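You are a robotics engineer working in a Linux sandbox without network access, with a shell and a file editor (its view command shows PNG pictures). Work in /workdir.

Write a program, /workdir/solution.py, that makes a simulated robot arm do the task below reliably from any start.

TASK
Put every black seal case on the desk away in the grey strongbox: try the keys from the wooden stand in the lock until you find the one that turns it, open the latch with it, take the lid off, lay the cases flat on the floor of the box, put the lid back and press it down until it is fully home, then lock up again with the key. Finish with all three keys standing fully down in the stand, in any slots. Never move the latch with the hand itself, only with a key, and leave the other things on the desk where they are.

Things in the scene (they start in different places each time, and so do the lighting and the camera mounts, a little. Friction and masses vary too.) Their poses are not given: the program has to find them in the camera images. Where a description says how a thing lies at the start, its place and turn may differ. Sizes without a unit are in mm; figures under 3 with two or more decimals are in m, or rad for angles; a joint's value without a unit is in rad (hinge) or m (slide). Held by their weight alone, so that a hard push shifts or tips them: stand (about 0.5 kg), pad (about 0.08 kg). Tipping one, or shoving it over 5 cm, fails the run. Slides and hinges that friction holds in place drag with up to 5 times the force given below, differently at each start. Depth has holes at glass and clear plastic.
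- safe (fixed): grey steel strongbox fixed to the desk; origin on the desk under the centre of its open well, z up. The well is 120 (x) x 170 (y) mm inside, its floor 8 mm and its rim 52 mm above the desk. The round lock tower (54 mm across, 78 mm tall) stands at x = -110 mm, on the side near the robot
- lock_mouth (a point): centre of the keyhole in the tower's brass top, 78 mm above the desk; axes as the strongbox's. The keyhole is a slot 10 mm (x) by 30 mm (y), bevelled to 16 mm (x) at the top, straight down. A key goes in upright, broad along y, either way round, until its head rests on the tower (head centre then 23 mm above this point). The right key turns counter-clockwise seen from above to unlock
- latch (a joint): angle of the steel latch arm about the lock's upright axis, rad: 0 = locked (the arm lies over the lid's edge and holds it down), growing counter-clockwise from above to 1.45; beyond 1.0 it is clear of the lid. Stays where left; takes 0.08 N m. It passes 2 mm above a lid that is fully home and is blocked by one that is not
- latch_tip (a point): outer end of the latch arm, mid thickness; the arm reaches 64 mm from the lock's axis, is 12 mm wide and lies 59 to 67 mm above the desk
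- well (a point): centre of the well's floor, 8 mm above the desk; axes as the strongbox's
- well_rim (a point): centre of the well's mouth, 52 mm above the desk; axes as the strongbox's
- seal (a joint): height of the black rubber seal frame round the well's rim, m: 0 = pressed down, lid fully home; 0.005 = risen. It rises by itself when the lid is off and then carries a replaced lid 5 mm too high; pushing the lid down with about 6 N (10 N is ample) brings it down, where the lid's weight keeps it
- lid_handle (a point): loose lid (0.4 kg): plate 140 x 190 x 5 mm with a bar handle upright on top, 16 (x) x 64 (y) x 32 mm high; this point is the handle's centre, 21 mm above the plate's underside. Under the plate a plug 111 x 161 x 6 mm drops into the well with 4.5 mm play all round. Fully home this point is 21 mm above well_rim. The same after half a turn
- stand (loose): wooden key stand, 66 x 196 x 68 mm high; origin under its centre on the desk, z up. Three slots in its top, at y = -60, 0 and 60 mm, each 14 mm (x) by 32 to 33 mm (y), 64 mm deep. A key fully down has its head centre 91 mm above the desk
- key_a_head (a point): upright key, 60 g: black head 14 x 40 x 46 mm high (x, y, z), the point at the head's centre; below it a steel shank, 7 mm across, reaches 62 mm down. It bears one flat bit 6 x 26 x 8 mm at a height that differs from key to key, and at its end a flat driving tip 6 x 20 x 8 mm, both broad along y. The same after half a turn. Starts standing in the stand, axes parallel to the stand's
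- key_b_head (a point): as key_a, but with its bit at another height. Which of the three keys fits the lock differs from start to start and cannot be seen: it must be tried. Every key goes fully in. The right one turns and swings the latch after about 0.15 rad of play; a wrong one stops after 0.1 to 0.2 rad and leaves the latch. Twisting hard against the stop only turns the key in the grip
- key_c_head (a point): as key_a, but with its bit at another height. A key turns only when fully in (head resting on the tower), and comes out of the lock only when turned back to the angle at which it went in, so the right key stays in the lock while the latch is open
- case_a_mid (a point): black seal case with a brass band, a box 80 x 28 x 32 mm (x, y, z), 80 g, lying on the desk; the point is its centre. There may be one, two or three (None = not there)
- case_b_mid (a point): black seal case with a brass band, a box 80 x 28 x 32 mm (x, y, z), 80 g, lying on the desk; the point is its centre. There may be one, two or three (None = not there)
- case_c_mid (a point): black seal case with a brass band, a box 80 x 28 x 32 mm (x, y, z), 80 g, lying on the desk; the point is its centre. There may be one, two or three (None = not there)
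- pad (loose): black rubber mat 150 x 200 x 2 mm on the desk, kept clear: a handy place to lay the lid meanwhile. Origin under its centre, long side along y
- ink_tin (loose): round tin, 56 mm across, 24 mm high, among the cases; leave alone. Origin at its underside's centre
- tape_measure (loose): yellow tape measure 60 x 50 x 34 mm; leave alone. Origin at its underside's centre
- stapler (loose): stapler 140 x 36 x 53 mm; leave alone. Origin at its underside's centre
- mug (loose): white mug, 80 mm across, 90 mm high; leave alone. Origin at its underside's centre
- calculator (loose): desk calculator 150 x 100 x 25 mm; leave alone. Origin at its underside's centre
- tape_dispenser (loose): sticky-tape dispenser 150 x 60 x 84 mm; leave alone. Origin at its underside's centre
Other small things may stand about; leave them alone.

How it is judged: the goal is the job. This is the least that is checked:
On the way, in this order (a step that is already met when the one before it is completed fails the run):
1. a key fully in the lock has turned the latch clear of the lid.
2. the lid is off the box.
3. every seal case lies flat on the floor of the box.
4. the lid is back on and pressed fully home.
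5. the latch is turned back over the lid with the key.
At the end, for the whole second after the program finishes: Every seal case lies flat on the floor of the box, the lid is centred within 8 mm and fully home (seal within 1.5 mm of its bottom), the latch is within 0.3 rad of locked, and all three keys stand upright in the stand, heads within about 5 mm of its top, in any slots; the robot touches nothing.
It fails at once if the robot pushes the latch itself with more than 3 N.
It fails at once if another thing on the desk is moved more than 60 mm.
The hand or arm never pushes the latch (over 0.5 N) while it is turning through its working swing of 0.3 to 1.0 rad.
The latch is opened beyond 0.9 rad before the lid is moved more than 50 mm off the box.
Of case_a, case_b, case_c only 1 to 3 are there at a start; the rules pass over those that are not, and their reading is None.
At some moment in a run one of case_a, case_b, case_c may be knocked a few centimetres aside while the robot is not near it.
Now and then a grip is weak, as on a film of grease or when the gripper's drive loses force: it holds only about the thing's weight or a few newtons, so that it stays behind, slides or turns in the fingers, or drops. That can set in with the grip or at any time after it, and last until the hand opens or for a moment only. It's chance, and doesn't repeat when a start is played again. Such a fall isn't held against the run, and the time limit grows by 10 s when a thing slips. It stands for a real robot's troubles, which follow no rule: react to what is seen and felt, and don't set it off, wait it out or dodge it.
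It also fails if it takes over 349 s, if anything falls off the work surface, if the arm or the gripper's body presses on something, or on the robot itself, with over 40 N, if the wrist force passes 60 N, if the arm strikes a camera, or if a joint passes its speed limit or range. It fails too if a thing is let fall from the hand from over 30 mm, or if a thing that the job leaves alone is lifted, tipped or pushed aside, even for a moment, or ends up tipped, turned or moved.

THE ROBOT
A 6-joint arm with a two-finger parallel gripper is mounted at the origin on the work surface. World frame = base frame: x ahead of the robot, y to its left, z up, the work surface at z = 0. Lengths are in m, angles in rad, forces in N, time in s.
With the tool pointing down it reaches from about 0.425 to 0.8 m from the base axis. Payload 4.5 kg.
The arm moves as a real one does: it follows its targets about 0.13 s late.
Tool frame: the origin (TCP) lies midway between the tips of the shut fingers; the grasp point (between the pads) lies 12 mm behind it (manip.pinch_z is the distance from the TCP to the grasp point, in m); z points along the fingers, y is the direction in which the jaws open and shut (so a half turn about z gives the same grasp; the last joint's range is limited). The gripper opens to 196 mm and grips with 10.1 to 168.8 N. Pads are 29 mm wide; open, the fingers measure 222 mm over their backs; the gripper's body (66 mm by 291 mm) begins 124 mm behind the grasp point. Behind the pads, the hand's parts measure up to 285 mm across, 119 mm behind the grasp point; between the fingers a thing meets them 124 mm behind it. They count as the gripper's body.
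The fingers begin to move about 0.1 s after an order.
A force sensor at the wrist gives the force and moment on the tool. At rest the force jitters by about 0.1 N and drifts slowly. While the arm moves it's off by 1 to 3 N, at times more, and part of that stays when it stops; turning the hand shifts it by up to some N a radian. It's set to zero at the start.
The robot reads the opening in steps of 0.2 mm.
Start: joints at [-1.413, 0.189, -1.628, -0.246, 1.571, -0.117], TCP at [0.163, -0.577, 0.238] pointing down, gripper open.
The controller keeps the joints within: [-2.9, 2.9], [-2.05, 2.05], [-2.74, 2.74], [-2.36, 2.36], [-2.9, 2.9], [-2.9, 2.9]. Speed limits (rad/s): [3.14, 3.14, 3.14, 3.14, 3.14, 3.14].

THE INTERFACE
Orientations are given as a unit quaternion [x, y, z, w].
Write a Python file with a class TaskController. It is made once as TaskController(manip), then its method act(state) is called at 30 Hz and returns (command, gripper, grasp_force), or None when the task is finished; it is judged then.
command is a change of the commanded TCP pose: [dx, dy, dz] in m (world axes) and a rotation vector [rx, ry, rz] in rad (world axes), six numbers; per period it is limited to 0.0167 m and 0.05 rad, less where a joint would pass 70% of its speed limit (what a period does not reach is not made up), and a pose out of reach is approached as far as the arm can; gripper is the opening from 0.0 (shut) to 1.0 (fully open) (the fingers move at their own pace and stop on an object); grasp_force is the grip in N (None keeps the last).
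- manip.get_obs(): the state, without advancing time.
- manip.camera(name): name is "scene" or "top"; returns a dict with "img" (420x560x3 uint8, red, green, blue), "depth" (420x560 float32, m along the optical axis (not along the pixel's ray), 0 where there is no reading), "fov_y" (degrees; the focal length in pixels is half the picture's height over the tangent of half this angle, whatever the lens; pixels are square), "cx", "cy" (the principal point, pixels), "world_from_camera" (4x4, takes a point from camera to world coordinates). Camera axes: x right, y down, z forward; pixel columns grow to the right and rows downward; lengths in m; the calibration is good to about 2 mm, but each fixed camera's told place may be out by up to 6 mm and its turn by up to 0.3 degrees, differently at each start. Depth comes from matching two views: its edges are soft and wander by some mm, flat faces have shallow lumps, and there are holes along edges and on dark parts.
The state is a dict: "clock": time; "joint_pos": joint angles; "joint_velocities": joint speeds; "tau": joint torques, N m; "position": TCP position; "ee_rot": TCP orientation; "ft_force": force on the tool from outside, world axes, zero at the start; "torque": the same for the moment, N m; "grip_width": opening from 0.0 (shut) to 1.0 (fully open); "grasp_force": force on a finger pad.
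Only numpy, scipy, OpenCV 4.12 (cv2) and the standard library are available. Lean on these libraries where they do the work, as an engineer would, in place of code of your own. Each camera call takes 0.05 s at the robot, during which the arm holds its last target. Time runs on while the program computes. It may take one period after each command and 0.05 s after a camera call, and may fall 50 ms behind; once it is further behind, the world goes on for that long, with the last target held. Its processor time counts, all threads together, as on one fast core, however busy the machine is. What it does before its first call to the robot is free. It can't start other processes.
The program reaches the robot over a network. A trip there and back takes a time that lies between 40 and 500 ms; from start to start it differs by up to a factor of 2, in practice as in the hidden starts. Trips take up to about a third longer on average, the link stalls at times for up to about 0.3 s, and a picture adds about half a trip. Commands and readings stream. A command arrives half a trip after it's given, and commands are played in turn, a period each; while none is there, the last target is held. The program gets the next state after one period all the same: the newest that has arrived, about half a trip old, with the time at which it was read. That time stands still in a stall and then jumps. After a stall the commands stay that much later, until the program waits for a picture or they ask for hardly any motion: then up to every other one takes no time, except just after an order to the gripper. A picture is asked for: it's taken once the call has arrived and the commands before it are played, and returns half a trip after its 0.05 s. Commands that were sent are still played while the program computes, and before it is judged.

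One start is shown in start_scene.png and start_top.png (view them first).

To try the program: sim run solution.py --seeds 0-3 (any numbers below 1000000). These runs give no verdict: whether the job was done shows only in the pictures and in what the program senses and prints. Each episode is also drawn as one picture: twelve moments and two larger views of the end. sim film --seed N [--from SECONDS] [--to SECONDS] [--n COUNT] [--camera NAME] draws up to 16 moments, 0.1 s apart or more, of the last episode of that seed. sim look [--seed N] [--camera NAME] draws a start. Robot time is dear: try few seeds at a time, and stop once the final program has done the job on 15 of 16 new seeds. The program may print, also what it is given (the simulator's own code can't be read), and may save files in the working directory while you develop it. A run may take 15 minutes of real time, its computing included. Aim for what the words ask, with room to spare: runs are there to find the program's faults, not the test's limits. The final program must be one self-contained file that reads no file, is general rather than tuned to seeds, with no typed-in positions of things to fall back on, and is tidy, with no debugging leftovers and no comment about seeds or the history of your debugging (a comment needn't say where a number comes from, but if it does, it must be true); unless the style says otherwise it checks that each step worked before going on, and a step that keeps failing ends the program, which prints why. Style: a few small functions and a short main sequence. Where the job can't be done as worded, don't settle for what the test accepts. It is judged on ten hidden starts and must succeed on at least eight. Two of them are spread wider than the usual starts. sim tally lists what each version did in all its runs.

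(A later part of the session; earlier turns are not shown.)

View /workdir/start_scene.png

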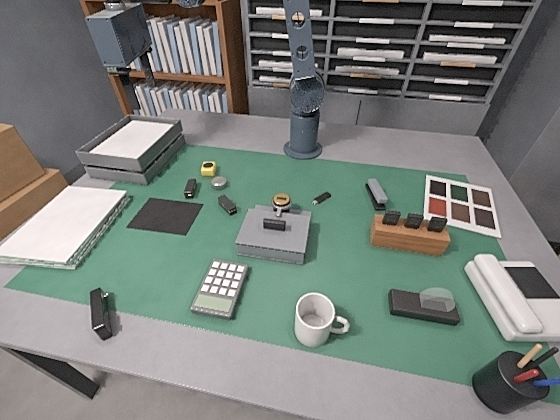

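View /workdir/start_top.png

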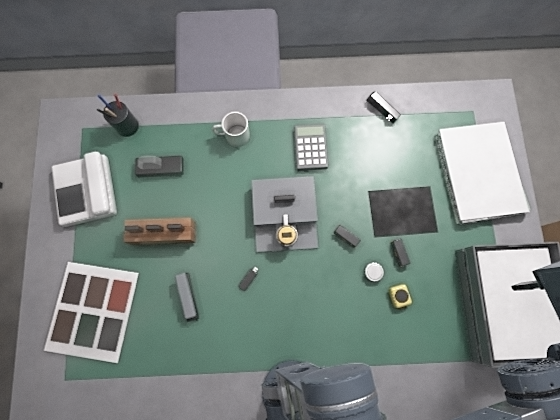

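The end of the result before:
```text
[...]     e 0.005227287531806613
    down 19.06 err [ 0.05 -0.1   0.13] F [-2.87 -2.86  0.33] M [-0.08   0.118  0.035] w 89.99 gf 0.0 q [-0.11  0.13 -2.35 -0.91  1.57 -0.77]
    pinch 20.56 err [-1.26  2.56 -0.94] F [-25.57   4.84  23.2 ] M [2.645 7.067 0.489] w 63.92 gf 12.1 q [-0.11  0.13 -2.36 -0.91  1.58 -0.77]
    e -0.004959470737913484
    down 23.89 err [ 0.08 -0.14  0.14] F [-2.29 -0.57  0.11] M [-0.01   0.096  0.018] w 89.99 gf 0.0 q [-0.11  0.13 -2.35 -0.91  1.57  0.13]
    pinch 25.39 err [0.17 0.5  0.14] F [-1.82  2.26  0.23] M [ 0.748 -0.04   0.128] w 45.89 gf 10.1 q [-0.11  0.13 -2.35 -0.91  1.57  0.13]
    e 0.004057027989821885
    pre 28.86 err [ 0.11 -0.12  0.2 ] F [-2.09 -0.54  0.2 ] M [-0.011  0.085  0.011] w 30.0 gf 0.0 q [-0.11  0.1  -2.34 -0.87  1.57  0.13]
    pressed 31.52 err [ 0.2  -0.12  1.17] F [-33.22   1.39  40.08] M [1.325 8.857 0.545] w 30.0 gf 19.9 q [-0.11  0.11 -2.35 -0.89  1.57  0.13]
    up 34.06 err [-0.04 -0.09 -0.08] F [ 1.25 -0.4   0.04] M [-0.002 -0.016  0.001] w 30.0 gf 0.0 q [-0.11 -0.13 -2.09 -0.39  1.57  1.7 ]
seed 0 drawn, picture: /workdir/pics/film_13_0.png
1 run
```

```bash
cd /workdir; cat > a.py <<'E'
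import pickle,numpy as np,cv2
np.set_printoptions(precision=2,suppress=True,linewidth=200)
log,pics=pickle.load(open('e1.pkl','rb'))
for tag in('pinch0.0','pinch-0.9','press'):
    print(tag)
    L=[l for l in log if l['tag']==tag]
    L=L[:24] if tag!='press' else L[15:65]
    for l in L: print(round(l['clock'],3),l['cmd'][2].round(4),((l['position']-l['cmd'])*1e3),l['ft_force'],round(l['grip_width']*196,1),round(l['grasp_force'],1))
for l in log[:130:4]: print(round(l['clock'],3),((l['position']-l['cmd'])*1e3),l['ft_force'],l['torque'],round(l['grip_width']*196,1))
up=lambda a,k:cv2.resize(a[...,::-1],None,fx=k,fy=k,interpolation=cv2.INTER_CUBIC)
cv2.imwrite('v.png',np.vstack([np.hstack([up(p['scene']['img'][:260,170:380],3),cv2.resize(p['top']['img'][...,::-1],(1040,780))]) for p in (pics[0],pics[2])]))
E
python3 a.py
```

View /workdir/v.png

```text
pinch0.0
7.917 0.0715 [ 0.04 -0.08  0.09] [-2.24 -0.57  0.09] 90.0 0.0
7.95 0.0715 [ 0.07 -0.12  0.12] [-2.11 -0.67  0.02] 90.0 0.0
7.983 0.0715 [ 0.07 -0.11  0.15] [-2.1  -0.73 -0.02] 90.0 0.0
8.017 0.0715 [ 0.06 -0.1   0.13] [-2.15 -0.75  0.11] 90.0 0.0
8.05 0.0715 [ 0.05 -0.11  0.13] [-2.14 -0.62 -0.02] 90.0 0.0
8.083 0.0715 [ 0.04 -0.1   0.12] [-2.09 -0.71  0.02] 90.0 0.0
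8.117 0.0715 [ 0.04 -0.11  0.13] [-2.16 -0.69  0.04] 88.4 0.0
8.15 0.0715 [ 0.06 -0.08  0.13] [-2.09 -0.63  0.05] 83.9 0.0
8.183 0.0715 [ 0.06 -0.11  0.13] [-2.12 -0.75  0.04] 77.8 0.0
8.217 0.0715 [ 0.02 -0.09  0.11] [-2.15 -0.74  0.07] 71.2 0.0
8.25 0.0715 [ 0.04 -0.08  0.11] [-2.06 -0.77  0.13] 64.3 0.0
8.283 0.0715 [ 0.01 -0.1   0.08] [-2.19 -0.74 -0.  ] 57.0 0.0
8.317 0.0715 [ 0.08 -0.11  0.15] [-2.1  -0.65  0.04] 49.6 0.0
8.35 0.0715 [0.17 0.51 0.13] [ 0.96 -2.55 -1.25] 45.7 5.5
8.375 0.0715 [0.18 0.5  0.15] [-0.54  1.44 -1.31] 45.9 10.1
8.408 0.0715 [0.15 0.53 0.13] [-0.51  1.09 -1.07] 45.9 10.2
8.45 0.0715 [0.14 0.52 0.13] [-0.4   1.17 -1.03] 45.9 10.1
8.483 0.0715 [0.13 0.52 0.1 ] [-0.44  1.11 -1.04] 45.9 10.1
8.517 0.0715 [0.14 0.5  0.11] [-0.41  1.37 -1.2 ] 45.9 10.1
8.55 0.0715 [0.18 0.51 0.15] [-0.43  1.57 -1.17] 45.9 10.1
8.583 0.0715 [0.13 0.51 0.13] [-0.3   1.89 -1.16] 45.9 10.1
8.617 0.0715 [0.18 0.54 0.17] [-0.32  1.8  -1.15] 45.9 10.1
8.65 0.0715 [0.12 0.49 0.11] [ 0.19  1.97 -1.58] 45.9 10.1
8.683 0.0715 [0.17 0.48 0.13] [ 0.48  2.17 -1.87] 45.9 10.1
pinch-0.9
13.092 0.0715 [ 0.06 -0.11  0.13] [-0.35  0.24  0.17] 90.0 0.0
13.125 0.0715 [ 0.03 -0.11  0.12] [-0.29  0.18  0.17] 90.0 0.0
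13.158 0.0715 [ 0.07 -0.13  0.14] [-0.29  0.15  0.18] 90.0 0.0
13.183 0.0715 [ 0.04 -0.09  0.11] [-0.32  0.23  0.16] 90.0 0.0
13.225 0.0715 [ 0.04 -0.13  0.14] [-0.35  0.11  0.16] 90.0 0.0
13.258 0.0715 [ 0.04 -0.08  0.11] [-0.24  0.18  0.15] 90.0 0.0
13.292 0.0715 [ 0.06 -0.09  0.12] [-0.41  0.16  0.2 ] 88.4 0.0
13.325 0.0715 [ 0.04 -0.11  0.12] [-0.38  0.06  0.11] 83.9 0.0
13.358 0.0715 [ 0.05 -0.12  0.11] [-0.41  0.17  0.16] 77.8 0.0
13.392 0.0715 [ 0.03 -0.14  0.11] [-0.29  0.11  0.19] 71.2 0.0
13.425 0.0715 [-0.64 -0.58 -0.37] [-17.79  -2.54   9.63] 66.6 8.1
13.458 0.0715 [-1.39 -1.09 -0.83] [-22.97  -2.67  19.86] 64.6 11.1
13.492 0.0715 [-1.46 -1.15 -0.87] [-21.46  -1.75  21.11] 64.5 10.8
13.525 0.0715 [-1.46 -1.11 -0.87] [-21.58  -1.78  21.17] 64.5 10.8
13.558 0.0715 [-1.4  -1.14 -0.82] [-21.6   -1.77  21.22] 64.5 10.8
13.592 0.0715 [-1.44 -1.14 -0.85] [-21.49  -1.68  21.14] 64.5 10.7
13.625 0.0715 [-1.4  -1.16 -0.81] [-21.56  -1.73  21.15] 64.5 10.7
13.658 0.0715 [-1.46 -1.11 -0.87] [-21.43  -1.78  21.18] 64.5 10.8
13.692 0.0715 [-1.44 -1.16 -0.86] [-21.54  -1.63  21.26] 64.5 10.8
13.725 0.0715 [-1.43 -1.13 -0.86] [-21.69  -1.78  21.18] 64.5 10.8
13.758 0.0715 [-1.41 -1.12 -0.83] [-21.56  -1.7   21.14] 64.5 10.8
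13.792 0.0715 [-1.43 -1.11 -0.85] [-21.59  -1.72  21.12] 64.5 10.8
13.825 0.0715 [-1.43 -1.11 -0.85] [-21.53  -1.7   21.2 ] 64.5 10.8
13.858 0.0715 [-1.45 -1.11 -0.86] [-21.62  -1.78  21.11] 64.5 10.8
press
29.358 0.0804 [ 0.01 -0.17  0.77] [-2.18 -0.74  0.21] 30.0 0.0
29.392 0.0803 [ 0.02 -0.11  0.79] [-2.24 -0.61  0.05] 30.0 0.0
29.425 0.0802 [ 0.01 -0.12  0.79] [-2.2  -0.64  0.22] 30.0 0.0
29.458 0.0801 [ 0.02 -0.14  0.79] [-2.28 -0.55  0.16] 30.0 0.0
29.492 0.08 [ 0.05 -0.12  0.82] [-2.21 -0.55  0.17] 30.0 0.0
29.525 0.0799 [ 0.01 -0.15  0.78] [-2.24 -0.52  0.06] 30.0 0.0
29.558 0.0798 [ 0.06 -0.14  0.83] [-2.26 -0.59  0.06] 30.0 0.0
29.592 0.0797 [ 0.01 -0.13  0.78] [-2.36 -0.57  0.14] 30.0 0.0
29.617 0.0796 [ 0.02 -0.14  0.81] [-2.37 -0.52  0.05] 30.0 0.0
29.658 0.0795 [ 0.01 -0.13  0.76] [-2.16 -0.7   0.03] 30.0 0.0
29.692 0.0794 [-0.   -0.13  0.77] [-2.2  -0.69  0.03] 30.0 0.0
29.725 0.0793 [ 0.01 -0.12  0.79] [-2.2  -0.59  0.08] 30.0 0.0
29.75 0.0792 [ 0.04 -0.11  0.83] [-2.12 -0.49  0.14] 30.0 0.0
29.783 0.0791 [-0.   -0.14  0.81] [-2.27 -0.5   0.16] 30.0 0.0
29.825 0.079 [ 0.06 -0.12  0.84] [-2.16 -0.48  0.19] 30.0 0.0
29.858 0.0789 [ 0.03 -0.14  0.8 ] [-2.1  -0.5   0.15] 30.0 0.0
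29.892 0.0788 [-0.   -0.15  0.78] [-2.12 -0.57  0.08] 30.0 0.0
29.925 0.0787 [ 0.07 -0.14  0.83] [-2.16 -0.52  0.03] 30.0 0.0
29.958 0.0786 [ 0.02 -0.11  0.8 ] [-2.14 -0.51  0.11] 30.0 0.0
29.992 0.0785 [ 0.08 -0.13  0.85] [-2.21 -0.45  0.07] 30.0 0.0
30.025 0.0784 [ 0.03 -0.09  0.8 ] [-2.27 -0.52  0.19] 30.0 0.0
30.058 0.0783 [ 0.03 -0.14  0.8 ] [-2.19 -0.61  0.26] 30.0 0.0
30.083 0.0782 [ 0.   -0.12  0.8 ] [-2.16 -0.67  0.13] 30.0 0.0
30.125 0.0781 [ 0.03 -0.09  0.79] [-2.27 -0.55  0.28] 30.0 0.0
30.15 0.078 [ 0.06 -0.12  0.85] [-2.3  -0.7   0.26] 30.0 0.0
30.15 0.0779 [ 0.06 -0.12  0.95] [-2.3  -0.7   0.26] 30.0 0.0
30.15 0.0778 [ 0.06 -0.12  1.05] [-2.3  -0.7   0.26] 30.0 0.0
30.15 0.0777 [ 0.06 -0.12  1.15] [-2.3  -0.7   0.26] 30.0 0.0
30.15 0.0776 [ 0.06 -0.12  1.25] [-2.3  -0.7   0.26] 30.0 0.0
30.15 0.0775 [ 0.06 -0.12  1.35] [-2.3  -0.7   0.26] 30.0 0.0
30.358 0.0774 [ 0.02 -0.13  0.94] [-2.89 -0.65  1.05] 30.0 0.4
30.392 0.0773 [ 0.06 -0.16  1.08] [-3.18 -0.59  1.55] 30.0 0.7
30.425 0.0772 [ 0.03 -0.14  1.14] [-3.47 -0.48  1.87] 30.0 0.9
30.458 0.0771 [ 0.03 -0.12  1.22] [-4.67 -0.5   3.61] 30.0 1.7
30.492 0.077 [ 0.05 -0.13  1.31] [-6.83 -0.31  6.48] 30.0 3.1
30.525 0.077 [ 0.09 -0.12  1.34] [-9.3  -0.31  9.62] 30.0 4.7
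30.558 0.077 [ 0.1  -0.11  1.29] [-11.91  -0.18  12.88] 30.0 6.3
30.592 0.077 [ 0.08 -0.12  1.26] [-14.2    0.09  16.  ] 30.0 7.9
30.625 0.077 [ 0.1  -0.12  1.26] [-16.79   0.11  19.11] 30.0 9.5
30.658 0.077 [ 0.13 -0.12  1.26] [-19.1    0.26  22.38] 30.0 11.1
30.692 0.077 [ 0.13 -0.12  1.23] [-21.7    0.45  25.54] 30.0 12.6
30.725 0.077 [ 0.16 -0.16  1.23] [-24.17   0.67  28.67] 30.0 14.2
30.758 0.077 [ 0.15 -0.14  1.19] [-26.67   0.89  31.91] 30.0 15.8
30.792 0.077 [ 0.19 -0.12  1.19] [-29.11   1.09  35.05] 30.0 17.4
30.825 0.077 [ 0.23 -0.15  1.2 ] [-31.26   1.14  37.83] 30.0 18.8
30.85 0.077 [ 0.19 -0.12  1.16] [-32.2    1.31  38.99] 30.0 19.4
30.892 0.077 [ 0.21 -0.15  1.17] [-32.97   1.31  39.8 ] 30.0 19.7
30.925 0.077 [ 0.21 -0.11  1.17] [-33.03   1.34  39.95] 30.0 19.8
30.958 0.077 [ 0.2  -0.14  1.16] [-33.13   1.3   40.09] 30.0 19.9
30.992 0.077 [ 0.23 -0.1   1.18] [-33.15   1.35  40.12] 30.0 19.9
0.0 [-0.15 -0.07  0.01] [0. 0. 0.] [-0. -0.  0.] 196.0
0.883 [-3.64 -1.69  0.19] [-0.05  0.01 -0.01] [-0.  0.  0.] 196.0
1.017 [-10.53  -5.28   0.92] [-0.42 -0.32 -0.18] [-0.03  0.06  0.  ] 183.9
1.15 [-17.23  -8.97   1.44] [-0.52 -0.28 -0.09] [-0.03  0.07 -0.01] 155.7
1.283 [-23.19 -12.53   1.58] [-1.1  -0.28  0.12] [-0.05  0.08 -0.  ] 126.2
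1.417 [-28.26 -16.34   1.82] [-0.93 -0.15 -0.54] [-0.02  0.06 -0.01] 97.3
1.55 [-32.49 -20.35   2.01] [-0.79  0.07  0.07] [-0.03  0.06 -0.01] 90.5
1.683 [-35.82 -24.55   2.27] [-0.87 -0.3  -0.21] [-0.04  0.06 -0.  ] 90.0
1.817 [-38.05 -28.85   2.47] [-0.79 -0.12 -0.53] [-0.04  0.03 -0.  ] 90.0
1.95 [-39.39 -33.25   2.69] [ 0.17 -0.28 -0.38] [-0.04  0.03  0.  ] 90.0
2.083 [-39.77 -37.51   2.85] [-0.85 -0.38 -0.08] [-0.03  0.02  0.01] 90.0
2.217 [-39.1  -41.6    3.08] [-1.45 -0.76  0.15] [-0.02  0.04  0.01] 90.0
2.342 [-39.03 -46.91   3.3 ] [-0.42  0.26 -0.1 ] [-0.03  0.02  0.  ] 90.0
2.483 [-35.25 -48.62   3.29] [-1.09 -0.47 -0.28] [-0.02  0.01 -0.01] 90.0
2.617 [-32.27 -51.29   3.3 ] [-0.9  -0.41 -0.24] [-0.02  0.01 -0.  ] 90.0
2.75 [-28.76 -53.38   3.35] [-0.42  0.48 -0.85] [-0.01  0.01  0.  ] 90.0
2.875 [-25.86 -56.73   3.54] [-0.71 -0.68 -0.12] [0.01 0.01 0.02] 90.0
3.017 [-20.71 -55.31   3.43] [-1.55 -1.48  0.77] [ 0.    0.02 -0.  ] 90.0
3.15 [-16.51 -55.06   3.32] [-0.9  -0.09 -0.32] [0.   0.03 0.  ] 90.0
3.283 [-12.4  -54.01   3.25] [-0.87 -0.45 -0.21] [0.02 0.02 0.01] 90.0
3.408 [ -8.96 -54.2    3.28] [-1.96 -0.44  0.24] [ 0.01  0.03 -0.  ] 90.0
3.55 [ -5.02 -49.71   3.01] [-1.16 -0.76 -0.73] [0.02 0.04 0.  ] 90.0
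3.683 [ -1.96 -46.62   2.9 ] [-1.55 -0.35  0.1 ] [0.03 0.05 0.01] 90.0
3.817 [  0.54 -42.88   2.69] [-0.93 -0.2  -0.16] [0.03 0.03 0.01] 90.0
3.95 [  2.45 -38.7    2.52] [-1.85  0.14 -0.36] [0.03 0.06 0.02] 90.0
4.083 [  3.67 -34.05   2.23] [-1.75 -0.87  0.06] [0.03 0.07 0.02] 90.0
4.217 [  4.32 -29.02   1.93] [-1.86 -0.77  0.34] [0.04 0.06 0.  ] 90.0
4.35 [  4.38 -23.77   1.65] [-2.08 -0.67 -0.58] [0.03 0.09 0.02] 90.0
4.483 [  3.85 -18.21   1.29] [-2.27 -0.03 -0.34] [0.04 0.09 0.02] 90.0
4.617 [  2.87 -12.34   0.92] [-2.33 -0.5  -0.13] [0.04 0.11 0.02] 90.0
4.742 [ 1.58 -6.51  0.51] [-2.28 -0.55  0.03] [0.05 0.1  0.02] 90.0
4.883 [ 0.39 -1.56  0.2 ] [-2.35 -0.47  0.02] [0.05 0.11 0.  ] 90.0
5.017 [ 0.09 -0.29  0.11] [-2.33 -0.75 -0.12] [-0.    0.1   0.02] 90.0
```

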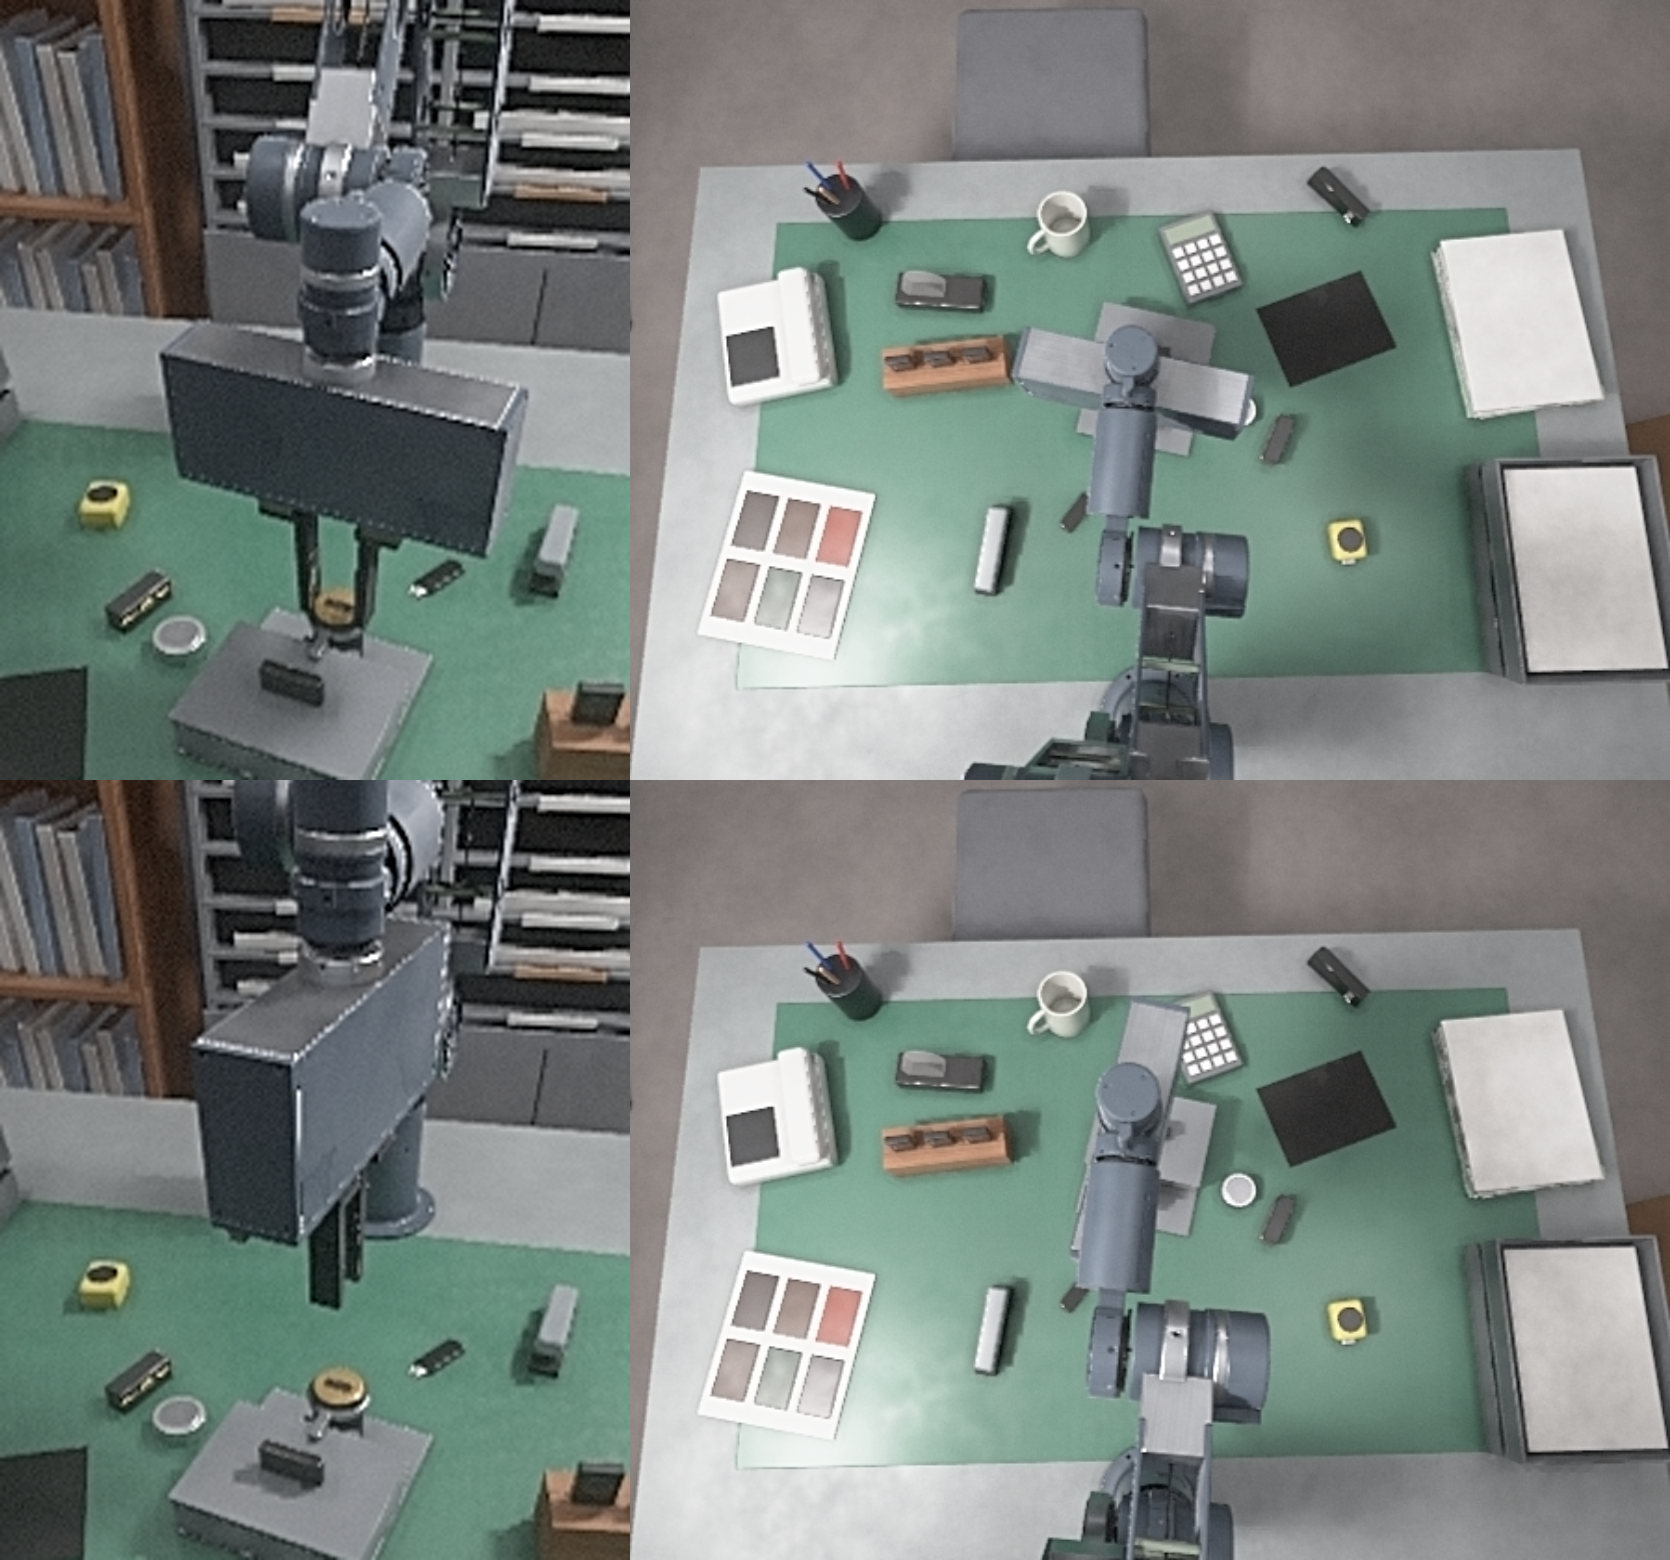

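```bash
cd /workdir; cat > solution.py <<'E'
"""Unlock the strongbox, put the seal cases in it, lock it again and return the keys.

Poses on the desk are (x, y, yaw). The steps are generators that yield one arm command per period.
"""
import cv2
import numpy as np
from scipy import ndimage, optimize
from scipy.spatial.transform import Rotation

cv2.setNumThreads(1)

RATE, OPENING, FINGER_WIDTH, FINGER_THICKNESS = 30, 0.196, 0.029, 0.013
LIGHT, FIRM = 15.0, 45.0            # grips: a light one lets a blocked thing slide before forces get high
TOWER_X, TOWER_TOP, STAND_TOP, RIM, FLOOR, PAD_TOP = -0.110, 0.078, 0.068, 0.052, 0.008, 0.002
SLOTS, SHANK, HEAD_THICKNESS = (-0.06, 0.0, 0.06), 0.062, 0.014
PLUG, HANDLE_TOP, HANDLE_THICKNESS = 0.006, 0.037, 0.016
CASE = (0.080, 0.028, 0.032)
KEY_GRIP, LID_GRIP, CASE_GRIP = 0.010, 0.012, 0.011     # fingertips above the head's, plate's, case's underside
KEY_CARRY, CARRY = 0.215, 0.155
OPEN_TURN, SHUT_TURN, STOP_TORQUE = 1.52, -0.14, 0.7
TRIES = 4
CELL = 0.003
GRID = np.moveaxis(np.mgrid[0.15:0.90:CELL, -0.63:0.63:CELL], 0, -1)


class Failure(Exception):
    """A step that cannot be done."""


# ---------------------------------------------------------------- geometry

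def rot(angle):
    c, s = np.cos(angle), np.sin(angle)
    return np.array([[c, -s], [s, c]])


def at(pose, x=0.0, y=0.0, turn=0.0):
    """A pose given in the axes of another."""
    return np.r_[pose[:2] + rot(pose[2]) @ (x, y), pose[2] + turn]


def outside(xy, pose, size):
    """How far points lie outside a rectangle (negative inside)."""
    return (abs((xy - pose[:2]) @ rot(pose[2])) - np.array(size[:2]) / 2).max(-1)


def box(sx, sy, z0, z1):
    return np.array([(x * sx / 2, y * sy / 2, z) for x in (-1, 1) for y in (-1, 1) for z in (z0, z1)])


def placed(shape, pose):
    return np.c_[shape[:, :2] @ rot(pose[2]).T + pose[:2], shape[:, 2]]


def grasp(pose, turn=np.pi / 2):
    """The hand's pose for a thing, by default with the jaws along its x. Of the two half turns it takes
    the one that leaves the last joint room to turn a key."""
    azimuth = np.arctan2(pose[1], pose[0])
    last_joint = (azimuth - pose[2] - turn + 0.45) % np.pi - 0.45
    return np.r_[pose[:2], azimuth - last_joint]


# ---------------------------------------------------------------- seeing

class View:
    """The mean of a few pictures from one camera; fix corrects the camera's told pose."""

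    def __init__(self, shots, fix):
        self.img = np.mean([s["img"] for s in shots], axis=0, dtype=np.float32)
        depths = np.array([s["depth"] for s in shots])
        depth = depths.sum(0) / np.maximum((depths > 0).sum(0), 1)
        self.focal = depth.shape[0] / 2 / np.tan(np.radians(shots[0]["fov_y"]) / 2)
        self.centre = np.array([shots[0]["cx"], shots[0]["cy"]])
        self.pose = fix @ shots[0]["world_from_camera"]
        v, u = np.nonzero(depth)
        rays = np.c_[(np.c_[u, v] - self.centre) / self.focal, np.ones(len(u))]
        self.points = rays * depth[v, u, None] @ self.pose[:3, :3].T + self.pose[:3, 3]
        self.z = np.full(depth.shape, np.nan, np.float32)
        self.z[v, u] = self.points[:, 2]

    def pixels(self, points):
        local = (points - self.pose[:3, 3]) @ self.pose[:3, :3]
        return local[..., :2] / local[..., 2:] * self.focal + self.centre

    def plan(self, level):
        """Colour and height on GRID, with things at the given level in their true places."""
        uv = self.pixels(np.dstack([GRID, np.full(GRID.shape[:2], level)])).astype(np.float32)
        return cv2.remap(self.img, uv, None, cv2.INTER_LINEAR), cv2.remap(self.z, uv, None, cv2.INTER_NEAREST)


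def levelling(view):
    """The correction of a camera's tilt and height that puts the desk at z = 0."""
    p = view.points[::5]
    p = p[(abs(p - (0.55, 0, 0)) < (0.3, 0.5, 0.02)).all(1)]
    plane = optimize.least_squares(lambda c: p[:, :2] @ c[:2] + c[2] - p[:, 2], np.zeros(3),
                                   loss="cauchy", f_scale=0.002).x
    fix, eye = np.eye(4), view.pose[:3, 3]
    fix[:3, :3] = Rotation.from_rotvec([-plane[1], plane[0], 0]).as_matrix()
    fix[:3, 3] = eye - fix[:3, :3] @ eye - (0, 0, eye[:2] @ plane[:2] + plane[2])
    return fix


def black(colour):
    return (colour.max(-1) < 125) & (colour[..., 1] < 1.15 * colour[..., 0] + 2)


def rectangles(mask, size, least, clutter=None):
    """Yield the rough poses of rectangles that fill the mask and have no clutter round them, best first."""
    clutter = mask if clutter is None else clutter
    half = int(np.hypot(*size[:2]) / 2 / CELL) + 4
    cells = np.moveaxis(np.mgrid[-half:half + 1, -half:half + 1], 0, -1) * CELL
    yaws, scores = np.radians(np.arange(-90, 90, 6)), []
    for yaw in yaws:
        out = outside(cells, np.array([0, 0, yaw]), size)
        inner, ring = out <= 0, (out > 0.003) & (out < 0.010)
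        scores.append(cv2.filter2D(mask.astype(np.float32), -1, inner / inner.sum())
                      - cv2.filter2D(clutter.astype(np.float32), -1, ring / ring.sum()))
    best, score = np.argmax(scores, 0), np.max(scores, 0)
    while score.max() > least:
        cell = np.unravel_index(score.argmax(), score.shape)
        pose = np.r_[GRID[cell], yaws[best[cell]]]
        print("   rect", size, pose.round(3), score.max().round(2))  # DEV
        score[outside(GRID, pose, size) < min(size[:2]) / 3] = 0
        yield pose


def find(name, mask, size):
    for pose in rectangles(mask, size, 0.5):
        return pose
    raise Failure(f"cannot see the {name}")


def fit_outline(view, shape, pose, tone, reaches=(3, 1.5, 1.5)):
    """Refine a convex shape's pose so that its outline lies on the edges where tone falls outwards."""
    for reach in reaches:
        corners = view.pixels(placed(shape, pose))
        hull = cv2.convexHull(corners.astype(np.float32), returnPoints=False)[:, 0]
        samples = []
        for a, b in zip(hull, np.roll(hull, -1)):
            du, dv = corners[b] - corners[a]
            length = np.hypot(du, dv)
            samples += [np.r_[shape[a] + (shape[b] - shape[a]) * k / length, dv / length, -du / length]
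                        for k in np.arange(length % 1 / 2 + 0.5, length)]
        points, normals = np.hsplit(np.array(samples), [3])
        steps, uv = np.arange(-reach, reach + 0.01, 0.125), view.pixels(placed(points, pose))
        inner, outer = (ndimage.map_coordinates(
            tone, (uv[:, None] + (steps[:, None] + side) * normals[:, None]).T[::-1], order=1).T
            for side in (-0.6, 0.6))
        fall = ndimage.gaussian_filter1d(inner - outer, 3, axis=1, mode="nearest")
        edges = uv + steps[fall.argmax(1), None] * normals
        weights = np.clip(fall.max(1) / np.median(fall.max(1)), 0, 1)
        pose = optimize.least_squares(
            lambda p: weights * ((view.pixels(placed(points, p)) - edges) * normals).sum(1),
            pose, loss="cauchy", f_scale=0.4, x_scale=(0.001, 0.001, 0.02)).x
    return pose


def ungreen(view):
    """A tone that sets things off from the green desk, in light and shadow alike."""
    return 1 - 3 * view.img[..., 1] / (view.img.sum(-1) + 30)


def facing(pose):
    """Turn the pose of a rectangle found lengthwise into one with the long side along y and x ahead."""
    return np.r_[pose[:2], pose[2] % np.pi - np.pi / 2]


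def find_lock(view):
    _, z = view.plan(RIM + 0.005)
    lid = facing(find("strongbox", abs(z - 0.065) < 0.03, (0.19, 0.14)))
    lid = fit_outline(view, box(0.14, 0.19, RIM, RIM + 0.005), lid, ungreen(view))
    mouth = fit_outline(view, box(0.016, 0.030, TOWER_TOP, TOWER_TOP), at(lid, TOWER_X), -view.img[..., 0], (2, 1))
    print("   mouth in lid", (mouth - lid)[:2] @ rot(lid[2]) * 1000)  # DEV
    return np.r_[mouth[:2], lid[2]]


def find_stand(view):
    colour, z = view.plan(STAND_TOP)
    wood, keys = colour[..., 0] > 1.1 * colour[..., 1], (z > 0.08) & black(colour)
    stand = facing(find("key stand", (abs(z - 0.085) < 0.035) & (wood | keys), (0.196, 0.066)))
    return fit_outline(view, box(0.066, 0.196, 0, STAND_TOP), stand, ungreen(view))


def find_pad(view):
    colour, z = view.plan(PAD_TOP)
    pad = facing(find("pad", black(colour) & ~(z > 0.012), (0.20, 0.15)))
    return fit_outline(view, box(0.15, 0.20, 0, PAD_TOP), pad, -view.img[..., 1])


def find_cases(view):
    colour, z = view.plan(CASE[2])
    mask = black(colour) & (abs(z - 0.029) < 0.013) & (np.hypot(*GRID.T).T < 0.85)
    return [fit_outline(view, box(*CASE[:2], 0, CASE[2]), pose, ungreen(view))
            for pose in rectangles(mask, CASE, 0.7, black(colour) & ~(z < 0.016))]


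# ---------------------------------------------------------------- moving

class Robot:
    """The arm's targets, its newest state and its cameras. The hand always points down."""

    def __init__(self, manip, state):
        self.manip, self.state = manip, state
        self.target = self.measured()
        self.home = self.target.copy()
        self.opening, self.force, self.fix = OPENING, LIGHT, {}

    def measured(self):
        x_axis = Rotation.from_quat(self.state["ee_rot"]).as_matrix()[:, 0]
        expected = self.state["joint_pos"][0] - self.state["joint_pos"][5]
        yaw = expected + (np.arctan2(x_axis[1], x_axis[0]) - expected + np.pi) % (2 * np.pi) - np.pi
        return np.r_[self.state["position"], yaw]

    @property
    def pose(self):
        return self.target[[0, 1, 3]]

    @property
    def width(self):
        return self.state["grip_width"] * OPENING

    def holds(self, thickness):
        return abs(self.width - thickness) < 0.005

    def look(self, camera="top", count=3):
        shots = [self.manip.camera(camera) for _ in range(count)]
        if camera not in self.fix:
            self.fix[camera] = levelling(View(shots, np.eye(4)))
        return View(shots, self.fix[camera])

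    def step(self, target):
        change, self.target = target - self.target, target
        return np.r_[change[:3], 0, 0, change[3]]

    def wait(self, seconds, until=lambda: False):
        end = self.state["clock"] + seconds
        while self.state["clock"] < end and not until():
            yield np.zeros(6)

    def arrived(self):
        return (abs(self.measured() - self.target) < (0.0005, 0.0005, 0.0005, 0.005)).all()

    def move(self, pose, z, speed=0.4, settle=True):
        """Move smoothly through free space, on an arc about the base."""
        start, goal = (np.r_[np.hypot(*t[:2]), np.arctan2(t[1], t[0]), t[2:]]
                       for t in (self.target, np.r_[pose[:2], z, pose[2]]))
        way = goal - start
        length = np.linalg.norm(way[:3] * (1, max(start[0], goal[0]), 1))
        seconds = max(1.5 * length / speed, np.sqrt(6 * length / 1.5), 1.2 * abs(way[3]), abs(way[1] - way[3]))
        for u in np.linspace(0, 1, int(seconds * RATE) + 3)[1:]:
            radius, azimuth, height, yaw = start + way * u * u * (3 - 2 * u)
            yield self.step(np.r_[radius * np.cos(azimuth), radius * np.sin(azimuth), height, yaw])
        if settle:
            yield from self.wait(1.0, self.arrived)

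    def travel(self, pose, z):
        """Rise to z if lower, and cross the desk to a pose."""
        if self.target[2] < z:
            yield from self.move(self.pose, z, settle=False)
        for _ in range(TRIES):
            yield from self.move(pose, z)
            yield from self.wait(1.0, self.arrived)
            if self.arrived():
                return
            self.target = self.measured()
        raise Failure(f"cannot reach {np.round(pose, 3)}")

    def creep(self, axis, goal, speed, blocked):
        """Move along one axis of the target, never far ahead of the readings. False if blocked on the way."""
        stalled = 0
        while abs(self.measured()[axis] - goal) > max(0.04 * speed, 0.0003) or abs(self.target[axis] - goal) > 1e-9:
            lead = abs(self.measured()[axis] - self.target[axis])
            if blocked() or stalled > 1.5 * RATE:
                return False
            target = self.target.copy()
            if lead < 0.3 * speed + 0.0005:
                target[axis] += np.clip(goal - target[axis], -speed / RATE, speed / RATE)
            stalled = stalled + 1 if target[axis] == self.target[axis] else 0
            yield self.step(target)
        return True

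    def slide(self, z, speed=0.02, limit=6.0):
        """Move straight up or down to z; stop where the force against it passes the limit and return False."""
        rest, sign = self.state["ft_force"][2], np.sign(self.target[2] - z)
        if (yield from self.creep(2, z, speed, lambda: sign * (self.state["ft_force"][2] - rest) > limit)):
            return True
        print("   blocked at", self.measured()[2], "goal", z, self.state["ft_force"])  # DEV
        yield from self.move(self.pose, self.measured()[2])
        return False

    def open(self, width):
        self.opening = width
        yield from self.wait(2.0, lambda: abs(self.width - width) < 0.001)

    def close(self, force=LIGHT):
        """Shut the fingers and wait until they have stopped."""
        start, last = self.width, np.inf
        self.opening, self.force = 0.0, force
        yield from self.wait(1.0, lambda: self.width < start - 0.001)
        while self.width < last - 0.0003:
            last = self.width
            yield from self.wait(0.15)

    def take(self, pose, z, thickness, force=LIGHT, gap=0.012):
        """From above a thing, go down round it and grip it."""
        yield from self.open(thickness + 2 * gap)
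        yield from self.move(pose, z, 0.15)
        yield from self.close(force)
        return self.holds(thickness)


# ---------------------------------------------------------------- the steps

def feel_lock(robot, lock):
    """Touch the tower's top from four sides to find its centre in the arm's own coordinates."""
    for turn in (0, np.pi / 2):
        hand, faces = grasp(lock, turn), []
        jaws = rot(hand[2])[:, 1]
        robot.opening = 0.11
        yield from robot.travel(hand, TOWER_TOP + 0.03)
        yield from robot.move(hand, TOWER_TOP - 0.006, 0.1)
        for side in (-1, 1):
            yield from robot.move(at(hand, y=-side * 0.014), TOWER_TOP - 0.006)
            yield from robot.close(10.1)
            faces.append((robot.state["position"][:2] - lock[:2]) @ jaws + side * robot.width / 2)
            yield from robot.open(0.11)
        print("   faces", np.array(faces) * 1000)  # DEV
        if not 0.04 < faces[1] - faces[0] < 0.06:
            raise Failure("the lock tower is not where it was seen")
        lock = lock + np.r_[jaws * np.mean(faces), 0]
    return lock


def draw_key(robot, hand, top):
    """Pull the key out of a slot or the lock."""
    for _ in range(TRIES):
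        if not robot.holds(HEAD_THICKNESS):
            yield from robot.travel(hand, max(top + 0.06, robot.target[2]))
            yield from robot.take(hand, top + KEY_GRIP, HEAD_THICKNESS)
        robot.force = LIGHT
        if (yield from robot.slide(top + KEY_GRIP + SHANK + 0.005, 0.05, 10.0)):
            yield from robot.move(hand, KEY_CARRY)
            if robot.holds(HEAD_THICKNESS):
                return
        print("   LOST key on drawing", robot.state["clock"])  # DEV
        yield from robot.open(0.04)
    raise Failure("cannot draw the key")


def insert_key(robot, hand, top):
    """Lower the key into a slot or the lock and let go. Returns the sideways shift with which it went in."""
    yield from robot.travel(hand, KEY_CARRY)
    if not robot.holds(HEAD_THICKNESS):
        raise Failure("dropped the key")
    yield from robot.move(hand, top + KEY_GRIP + SHANK + 0.025)
    robot.look("scene", 1)  # DEV
    for shift in (0, 0.0025, -0.0025, 0.005, -0.005):
        yield from robot.move(at(hand, shift), robot.target[2])
        if (yield from robot.slide(top + KEY_GRIP + 0.0005)):
            yield from robot.open(0.03)
            return shift
        yield from robot.move(robot.pose, robot.target[2] + 0.006)
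    raise Failure("the key does not go in")


def turn_key(robot, hand, angle):
    """Turn the held key towards an angle from the way it went in. Returns the angle it got to."""
    rest = robot.state["torque"][2]
    done = yield from robot.creep(3, hand[2] + angle, 0.5, lambda: abs(robot.state["torque"][2] - rest) > STOP_TORQUE
                                  or robot.width > HEAD_THICKNESS + 0.003)
    reached = robot.measured()[3] - hand[2]
    print("   turn", angle, done, round(reached, 2), robot.state["torque"][2] - rest, robot.width)  # DEV
    return reached


def unlock(robot, lock, stand):
    """Try the keys in turn. Returns the hand's pose at the slot of the one that stays in the open lock."""
    hand, error = grasp(lock), 0.0
    for y in SLOTS:
        slot = at(grasp(at(stand, y=y)), error)
        robot.opening = 0.04
        yield from robot.travel(slot, CARRY)
        yield from draw_key(robot, slot, STAND_TOP)
        shift = yield from insert_key(robot, hand, TOWER_TOP)
        slot, error = at(slot, -shift), error - shift
        yield from robot.take(hand, TOWER_TOP + KEY_GRIP, HEAD_THICKNESS, FIRM, 0.008)
        if (yield from turn_key(robot, hand, OPEN_TURN)) > 1.3:
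            yield from robot.open(0.04)
            return slot
        yield from robot.move(hand, robot.target[2])
        yield from draw_key(robot, hand, TOWER_TOP)
        yield from insert_key(robot, slot, STAND_TOP)
    raise Failure("no key turns the lock")


def move_lid(robot, source, source_z, goal, goal_z):
    """Carry the lid between two places; the heights are those of its plate's underside."""
    robot.opening = 0.04
    yield from robot.travel(grasp(source), CARRY)
    yield from robot.take(grasp(source), source_z + LID_GRIP, HANDLE_THICKNESS)
    if not (yield from robot.slide(source_z + LID_GRIP + 0.015, 0.02, 12.0)):
        raise Failure("the lid is stuck")
    yield from robot.travel(grasp(goal), CARRY)
    if not robot.holds(HANDLE_THICKNESS):
        raise Failure("dropped the lid")
    yield from robot.move(grasp(goal), goal_z + LID_GRIP + 0.03)
    yield from robot.slide(goal_z + LID_GRIP)
    yield from robot.open(0.04)


def press_lid(robot, safe):
    top = RIM + HANDLE_TOP
    yield from robot.move(grasp(safe), top + 0.02)
    yield from robot.close()
    yield from robot.slide(top + 0.007)
    yield from robot.slide(top - 0.0002, 0.003, 20.0)
    print("   pressed", robot.measured()[2], robot.state["ft_force"])  # DEV
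    return robot.measured()[2] < top + 0.001


def survey(robot):
    yield from robot.travel(robot.pose, max(CARRY, robot.target[2]))
    yield from robot.travel(robot.home[[0, 1, 3]], robot.home[2])
    robot.look("scene", 1)  # DEV
    return robot.look()


def stow_cases(robot, safe):
    for y in (0.05, -0.05, 0.0, None):
        view = yield from survey(robot)
        cases = [c for c in find_cases(view) if outside(c[:2], safe, (0.14, 0.19)) > 0]
        if not cases:
            return
        hand, place = grasp(cases[0], 0), grasp(at(safe, y=y), 0)
        robot.opening = 0.05
        yield from robot.travel(hand, CARRY)
        robot.look("scene", 1)  # DEV
        yield from robot.take(hand, CASE_GRIP, CASE[1])
        yield from robot.travel(place, CARRY)
        if not robot.holds(CASE[1]):
            raise Failure("dropped the case")
        yield from robot.move(place, RIM + CASE_GRIP + 0.02)
        yield from robot.slide(FLOOR + CASE_GRIP + 0.0005)
        yield from robot.open(robot.width + 0.006)


def lock_up(robot, lock):
    hand = grasp(lock)
    robot.opening = 0.04
    yield from robot.travel(at(hand, turn=OPEN_TURN), CARRY)
    yield from robot.take(robot.pose, TOWER_TOP + KEY_GRIP, HEAD_THICKNESS, FIRM)
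    if (yield from turn_key(robot, hand, SHUT_TURN)) > 0.05:
        raise Failure("the latch is blocked")
    yield from robot.move(hand, robot.target[2])


def job(robot):
    robot.look("scene")
    seen = find_lock(robot.look())
    lock = yield from feel_lock(robot, seen)
    robot.fix["top"][:2, 3] += (lock - seen)[:2]
    view = yield from survey(robot)
    safe, stand, pad = at(lock, -TOWER_X), find_stand(view), find_pad(view)
    find_cases(view)  # DEV
    slot = yield from unlock(robot, lock, stand)
    yield from move_lid(robot, safe, RIM, pad, PAD_TOP + PLUG)
    yield from stow_cases(robot, safe)
    yield from move_lid(robot, pad, PAD_TOP + PLUG, safe, RIM + 0.005)
    yield from press_lid(robot, safe)
    yield from lock_up(robot, lock)
    yield from draw_key(robot, grasp(lock), TOWER_TOP)
    yield from insert_key(robot, slot, STAND_TOP)
    yield from survey(robot)


class TaskController:
    def __init__(self, manip):
        self.manip, self.robot, self.steps = manip, None, None

    def act(self, state):
        if self.robot is None:
            self.robot = Robot(self.manip, state)
            self.steps = job(self.robot)
        self.robot.state = state
        try:
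            return next(self.steps), self.robot.opening / OPENING, self.robot.force
        except StopIteration:
            print("done")
        except Failure as failure:
            print(f"stopped: {failure}")
        return None
E
cat > log.py <<'E'

import pickle, traceback
_TC = TaskController
class _M:
    def __init__(s, m, o): s.m, s.o = m, o
    def camera(s, n):
        c = s.m.camera(n); s.o.pics.append((s.o.t, n, c)); return c
class TaskController(_TC):
    def __init__(s, m):
        s.pics, s.log, s.t, s.last = [], [], 0, None
        super().__init__(_M(m, s))
    def act(s, st):
        s.t = st['clock']
        try: r = super().act(st)
        except Exception:
            print(traceback.format_exc()); r = None
        names, g = [], s.steps
        while g is not None:
            names.append(g.__name__); g = g.gi_yieldfrom
        if names[1:2] != s.last: s.last = names[1:2]; print('%.1f' % s.t, *s.last)
        s.log.append(dict(st, cmd=s.robot.target.copy(), m=s.robot.measured(), w=s.robot.opening, f=s.robot.force, tag='/'.join(names[1:])))
        if r is None:
            c = [p for p in s.pics if p[1] == 'top'][0][2]
            k = int(abs(c['world_from_camera'][0, 3]) * 1e6) % 100000
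            print('LOG', k); pickle.dump((s.log, s.pics, s.robot.fix), open('/workdir/logs/%d.pkl' % k, 'wb'))
        return r
E
mkdir -p logs; cat > a.py <<'E'
import glob,pickle,time
from solution import *
for f in sorted(glob.glob('data/cap*.pkl')):
    D=pickle.load(open(f,'rb')); t=time.process_time(); print(f)
    v=View(D['top'],levelling(View(D['top'],np.eye(4))))
    find_lock(v); find_stand(v); find_pad(v); find_cases(v); print(time.process_time()-t)
E
python3 a.py
```

```text
data/cap0.pkl
   rect (0.19, 0.14) [ 0.561  0.048 -1.361] 0.88
   mouth in lid [-115.42427878   -2.55807958]
   rect (0.196, 0.066) [ 0.396  0.288 -1.361] 0.92
   rect (0.2, 0.15) [ 0.591 -0.252 -1.466] 0.89
   rect (0.08, 0.028, 0.032) [ 0.417 -0.168 -0.209] 0.94
   rect (0.08, 0.028, 0.032) [ 0.459 -0.291 -1.047] 0.92
   rect (0.08, 0.028, 0.032) [ 0.381 -0.279 -0.942] 0.91
2.16281926
data/cap1.pkl
   rect (0.19, 0.14) [ 0.573 -0.009  1.361] 0.88
   mouth in lid [-114.08252907   -1.5717278 ]
   rect (0.196, 0.066) [ 0.561  0.321 -1.466] 0.95
   rect (0.2, 0.15) [ 0.624 -0.312 -1.257] 0.9
   rect (0.08, 0.028, 0.032) [ 0.432 -0.216 -0.419] 0.89
2.089837148
data/cap47574.pkl
   rect (0.19, 0.14) [0.564 0.042 1.466] 0.87
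   mouth in lid [-113.35906288   -3.70828424]
   rect (0.196, 0.066) [ 0.513  0.309 -1.571] 0.93
   rect (0.2, 0.15) [ 0.672 -0.207  1.466] 0.93
   rect (0.08, 0.028, 0.032) [ 0.474 -0.33   1.466] 0.93
   rect (0.08, 0.028, 0.032) [ 0.534 -0.426 -1.047] 0.89
2.0373451009999997
data/cap51834.pkl
   rect (0.19, 0.14) [0.579 0.009 1.361] 0.89
   mouth in lid [-112.25470947    3.26494894]
   rect (0.196, 0.066) [ 0.558  0.321 -1.571] 0.91
   rect (0.2, 0.15) [ 0.633 -0.303 -1.466] 0.89
   rect (0.08, 0.028, 0.032) [ 0.465 -0.291  0.733] 0.93
   rect (0.08, 0.028, 0.032) [ 0.483 -0.414 -0.838] 0.85
2.091543649000001
data/cap57740.pkl
   rect (0.19, 0.14) [0.543 0.009 1.361] 0.89
   mouth in lid [-104.19228908    4.22661689]
   rect (0.196, 0.066) [ 0.576  0.33  -1.466] 0.92
   rect (0.2, 0.15) [ 0.654 -0.243 -1.152] 0.91
   rect (0.08, 0.028, 0.032) [ 0.399 -0.291  0.942] 0.95
2.089862758999999
data/cap60731.pkl
   rect (0.19, 0.14) [0.573 0.033 1.466] 0.9
   mouth in lid [-113.23664499   -2.04770062]
   rect (0.196, 0.066) [ 0.594  0.288 -1.466] 0.93
   rect (0.2, 0.15) [ 0.531 -0.219  1.361] 0.88
   rect (0.08, 0.028, 0.032) [ 0.345 -0.423 -0.942] 0.95
   rect (0.08, 0.028, 0.032) [ 0.39  -0.276  1.152] 0.9
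   rect (0.08, 0.028, 0.032) [ 0.555 -0.393  0.105] 0.89
2.3334942959999996
data/cap61144.pkl
   rect (0.19, 0.14) [ 0.582 -0.006 -1.466] 0.89
   mouth in lid [-112.32709981   -3.19308637]
   rect (0.196, 0.066) [ 0.462  0.399 -1.257] 0.94
   rect (0.2, 0.15) [ 0.57  -0.366 -1.466] 0.92
   rect (0.08, 0.028, 0.032) [ 0.414 -0.189  0.209] 0.9
2.158054622
data/cap62207.pkl
   rect (0.19, 0.14) [ 0.558 -0.006  1.361] 0.89
   mouth in lid [-114.09484336   -4.28904074]
   rect (0.196, 0.066) [0.417 0.312 1.466] 0.9
   rect (0.2, 0.15) [ 0.552 -0.321  1.361] 0.91
   rect (0.08, 0.028, 0.032) [ 0.399 -0.375 -0.838] 0.94
2.062783083000001
data/cap75237.pkl
   rect (0.19, 0.14) [ 0.546 -0.012 -1.571] 0.9
   mouth in lid [-112.02221962   -3.4113567 ]
   rect (0.196, 0.066) [ 0.603  0.348 -1.257] 0.82
   rect (0.2, 0.15) [ 0.525 -0.315  1.466] 0.9
   rect (0.08, 0.028, 0.032) [ 0.378 -0.276 -1.571] 0.92
2.028718153
data/cap82731.pkl
   rect (0.19, 0.14) [ 0.561  0.045 -1.466] 0.88
   mouth in lid [-115.63645827    3.86748643]
   rect (0.196, 0.066) [0.564 0.303 1.152] 0.95
   rect (0.2, 0.15) [ 0.537 -0.408  1.466] 0.91
   rect (0.08, 0.028, 0.032) [ 0.576 -0.246  0.942] 0.95
   rect (0.08, 0.028, 0.032) [ 0.414 -0.381  0.419] 0.92
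   rect (0.08, 0.028, 0.032) [ 0.438 -0.189  1.361] 0.92
2.2072567270000008
data/cap87585.pkl
   rect (0.19, 0.14) [ 0.579 -0.015  1.361] 0.89
   mouth in lid [-102.31876783   -2.16348474]
   rect (0.196, 0.066) [0.528 0.273 1.466] 0.9
   rect (0.2, 0.15) [ 0.63  -0.321  1.466] 0.89
   rect (0.08, 0.028, 0.032) [ 0.306 -0.333  0.733] 0.96
   rect (0.08, 0.028, 0.032) [ 0.432 -0.312  0.314] 0.91
   rect (0.08, 0.028, 0.032) [ 0.465 -0.21  -1.047] 0.86
2.2093241359999993
data/cap87898.pkl
   rect (0.19, 0.14) [ 0.564  0.    -1.571] 0.9
   mouth in lid [-114.06472209    4.23896057]
   rect (0.196, 0.066) [ 0.591  0.255 -1.361] 0.93
   rect (0.2, 0.15) [ 0.591 -0.378  1.361] 0.88
   rect (0.08, 0.028, 0.032) [ 0.405 -0.309  1.361] 0.92
   rect (0.08, 0.028, 0.032) [ 0.447 -0.156 -0.105] 0.89
2.3747997270000027
```

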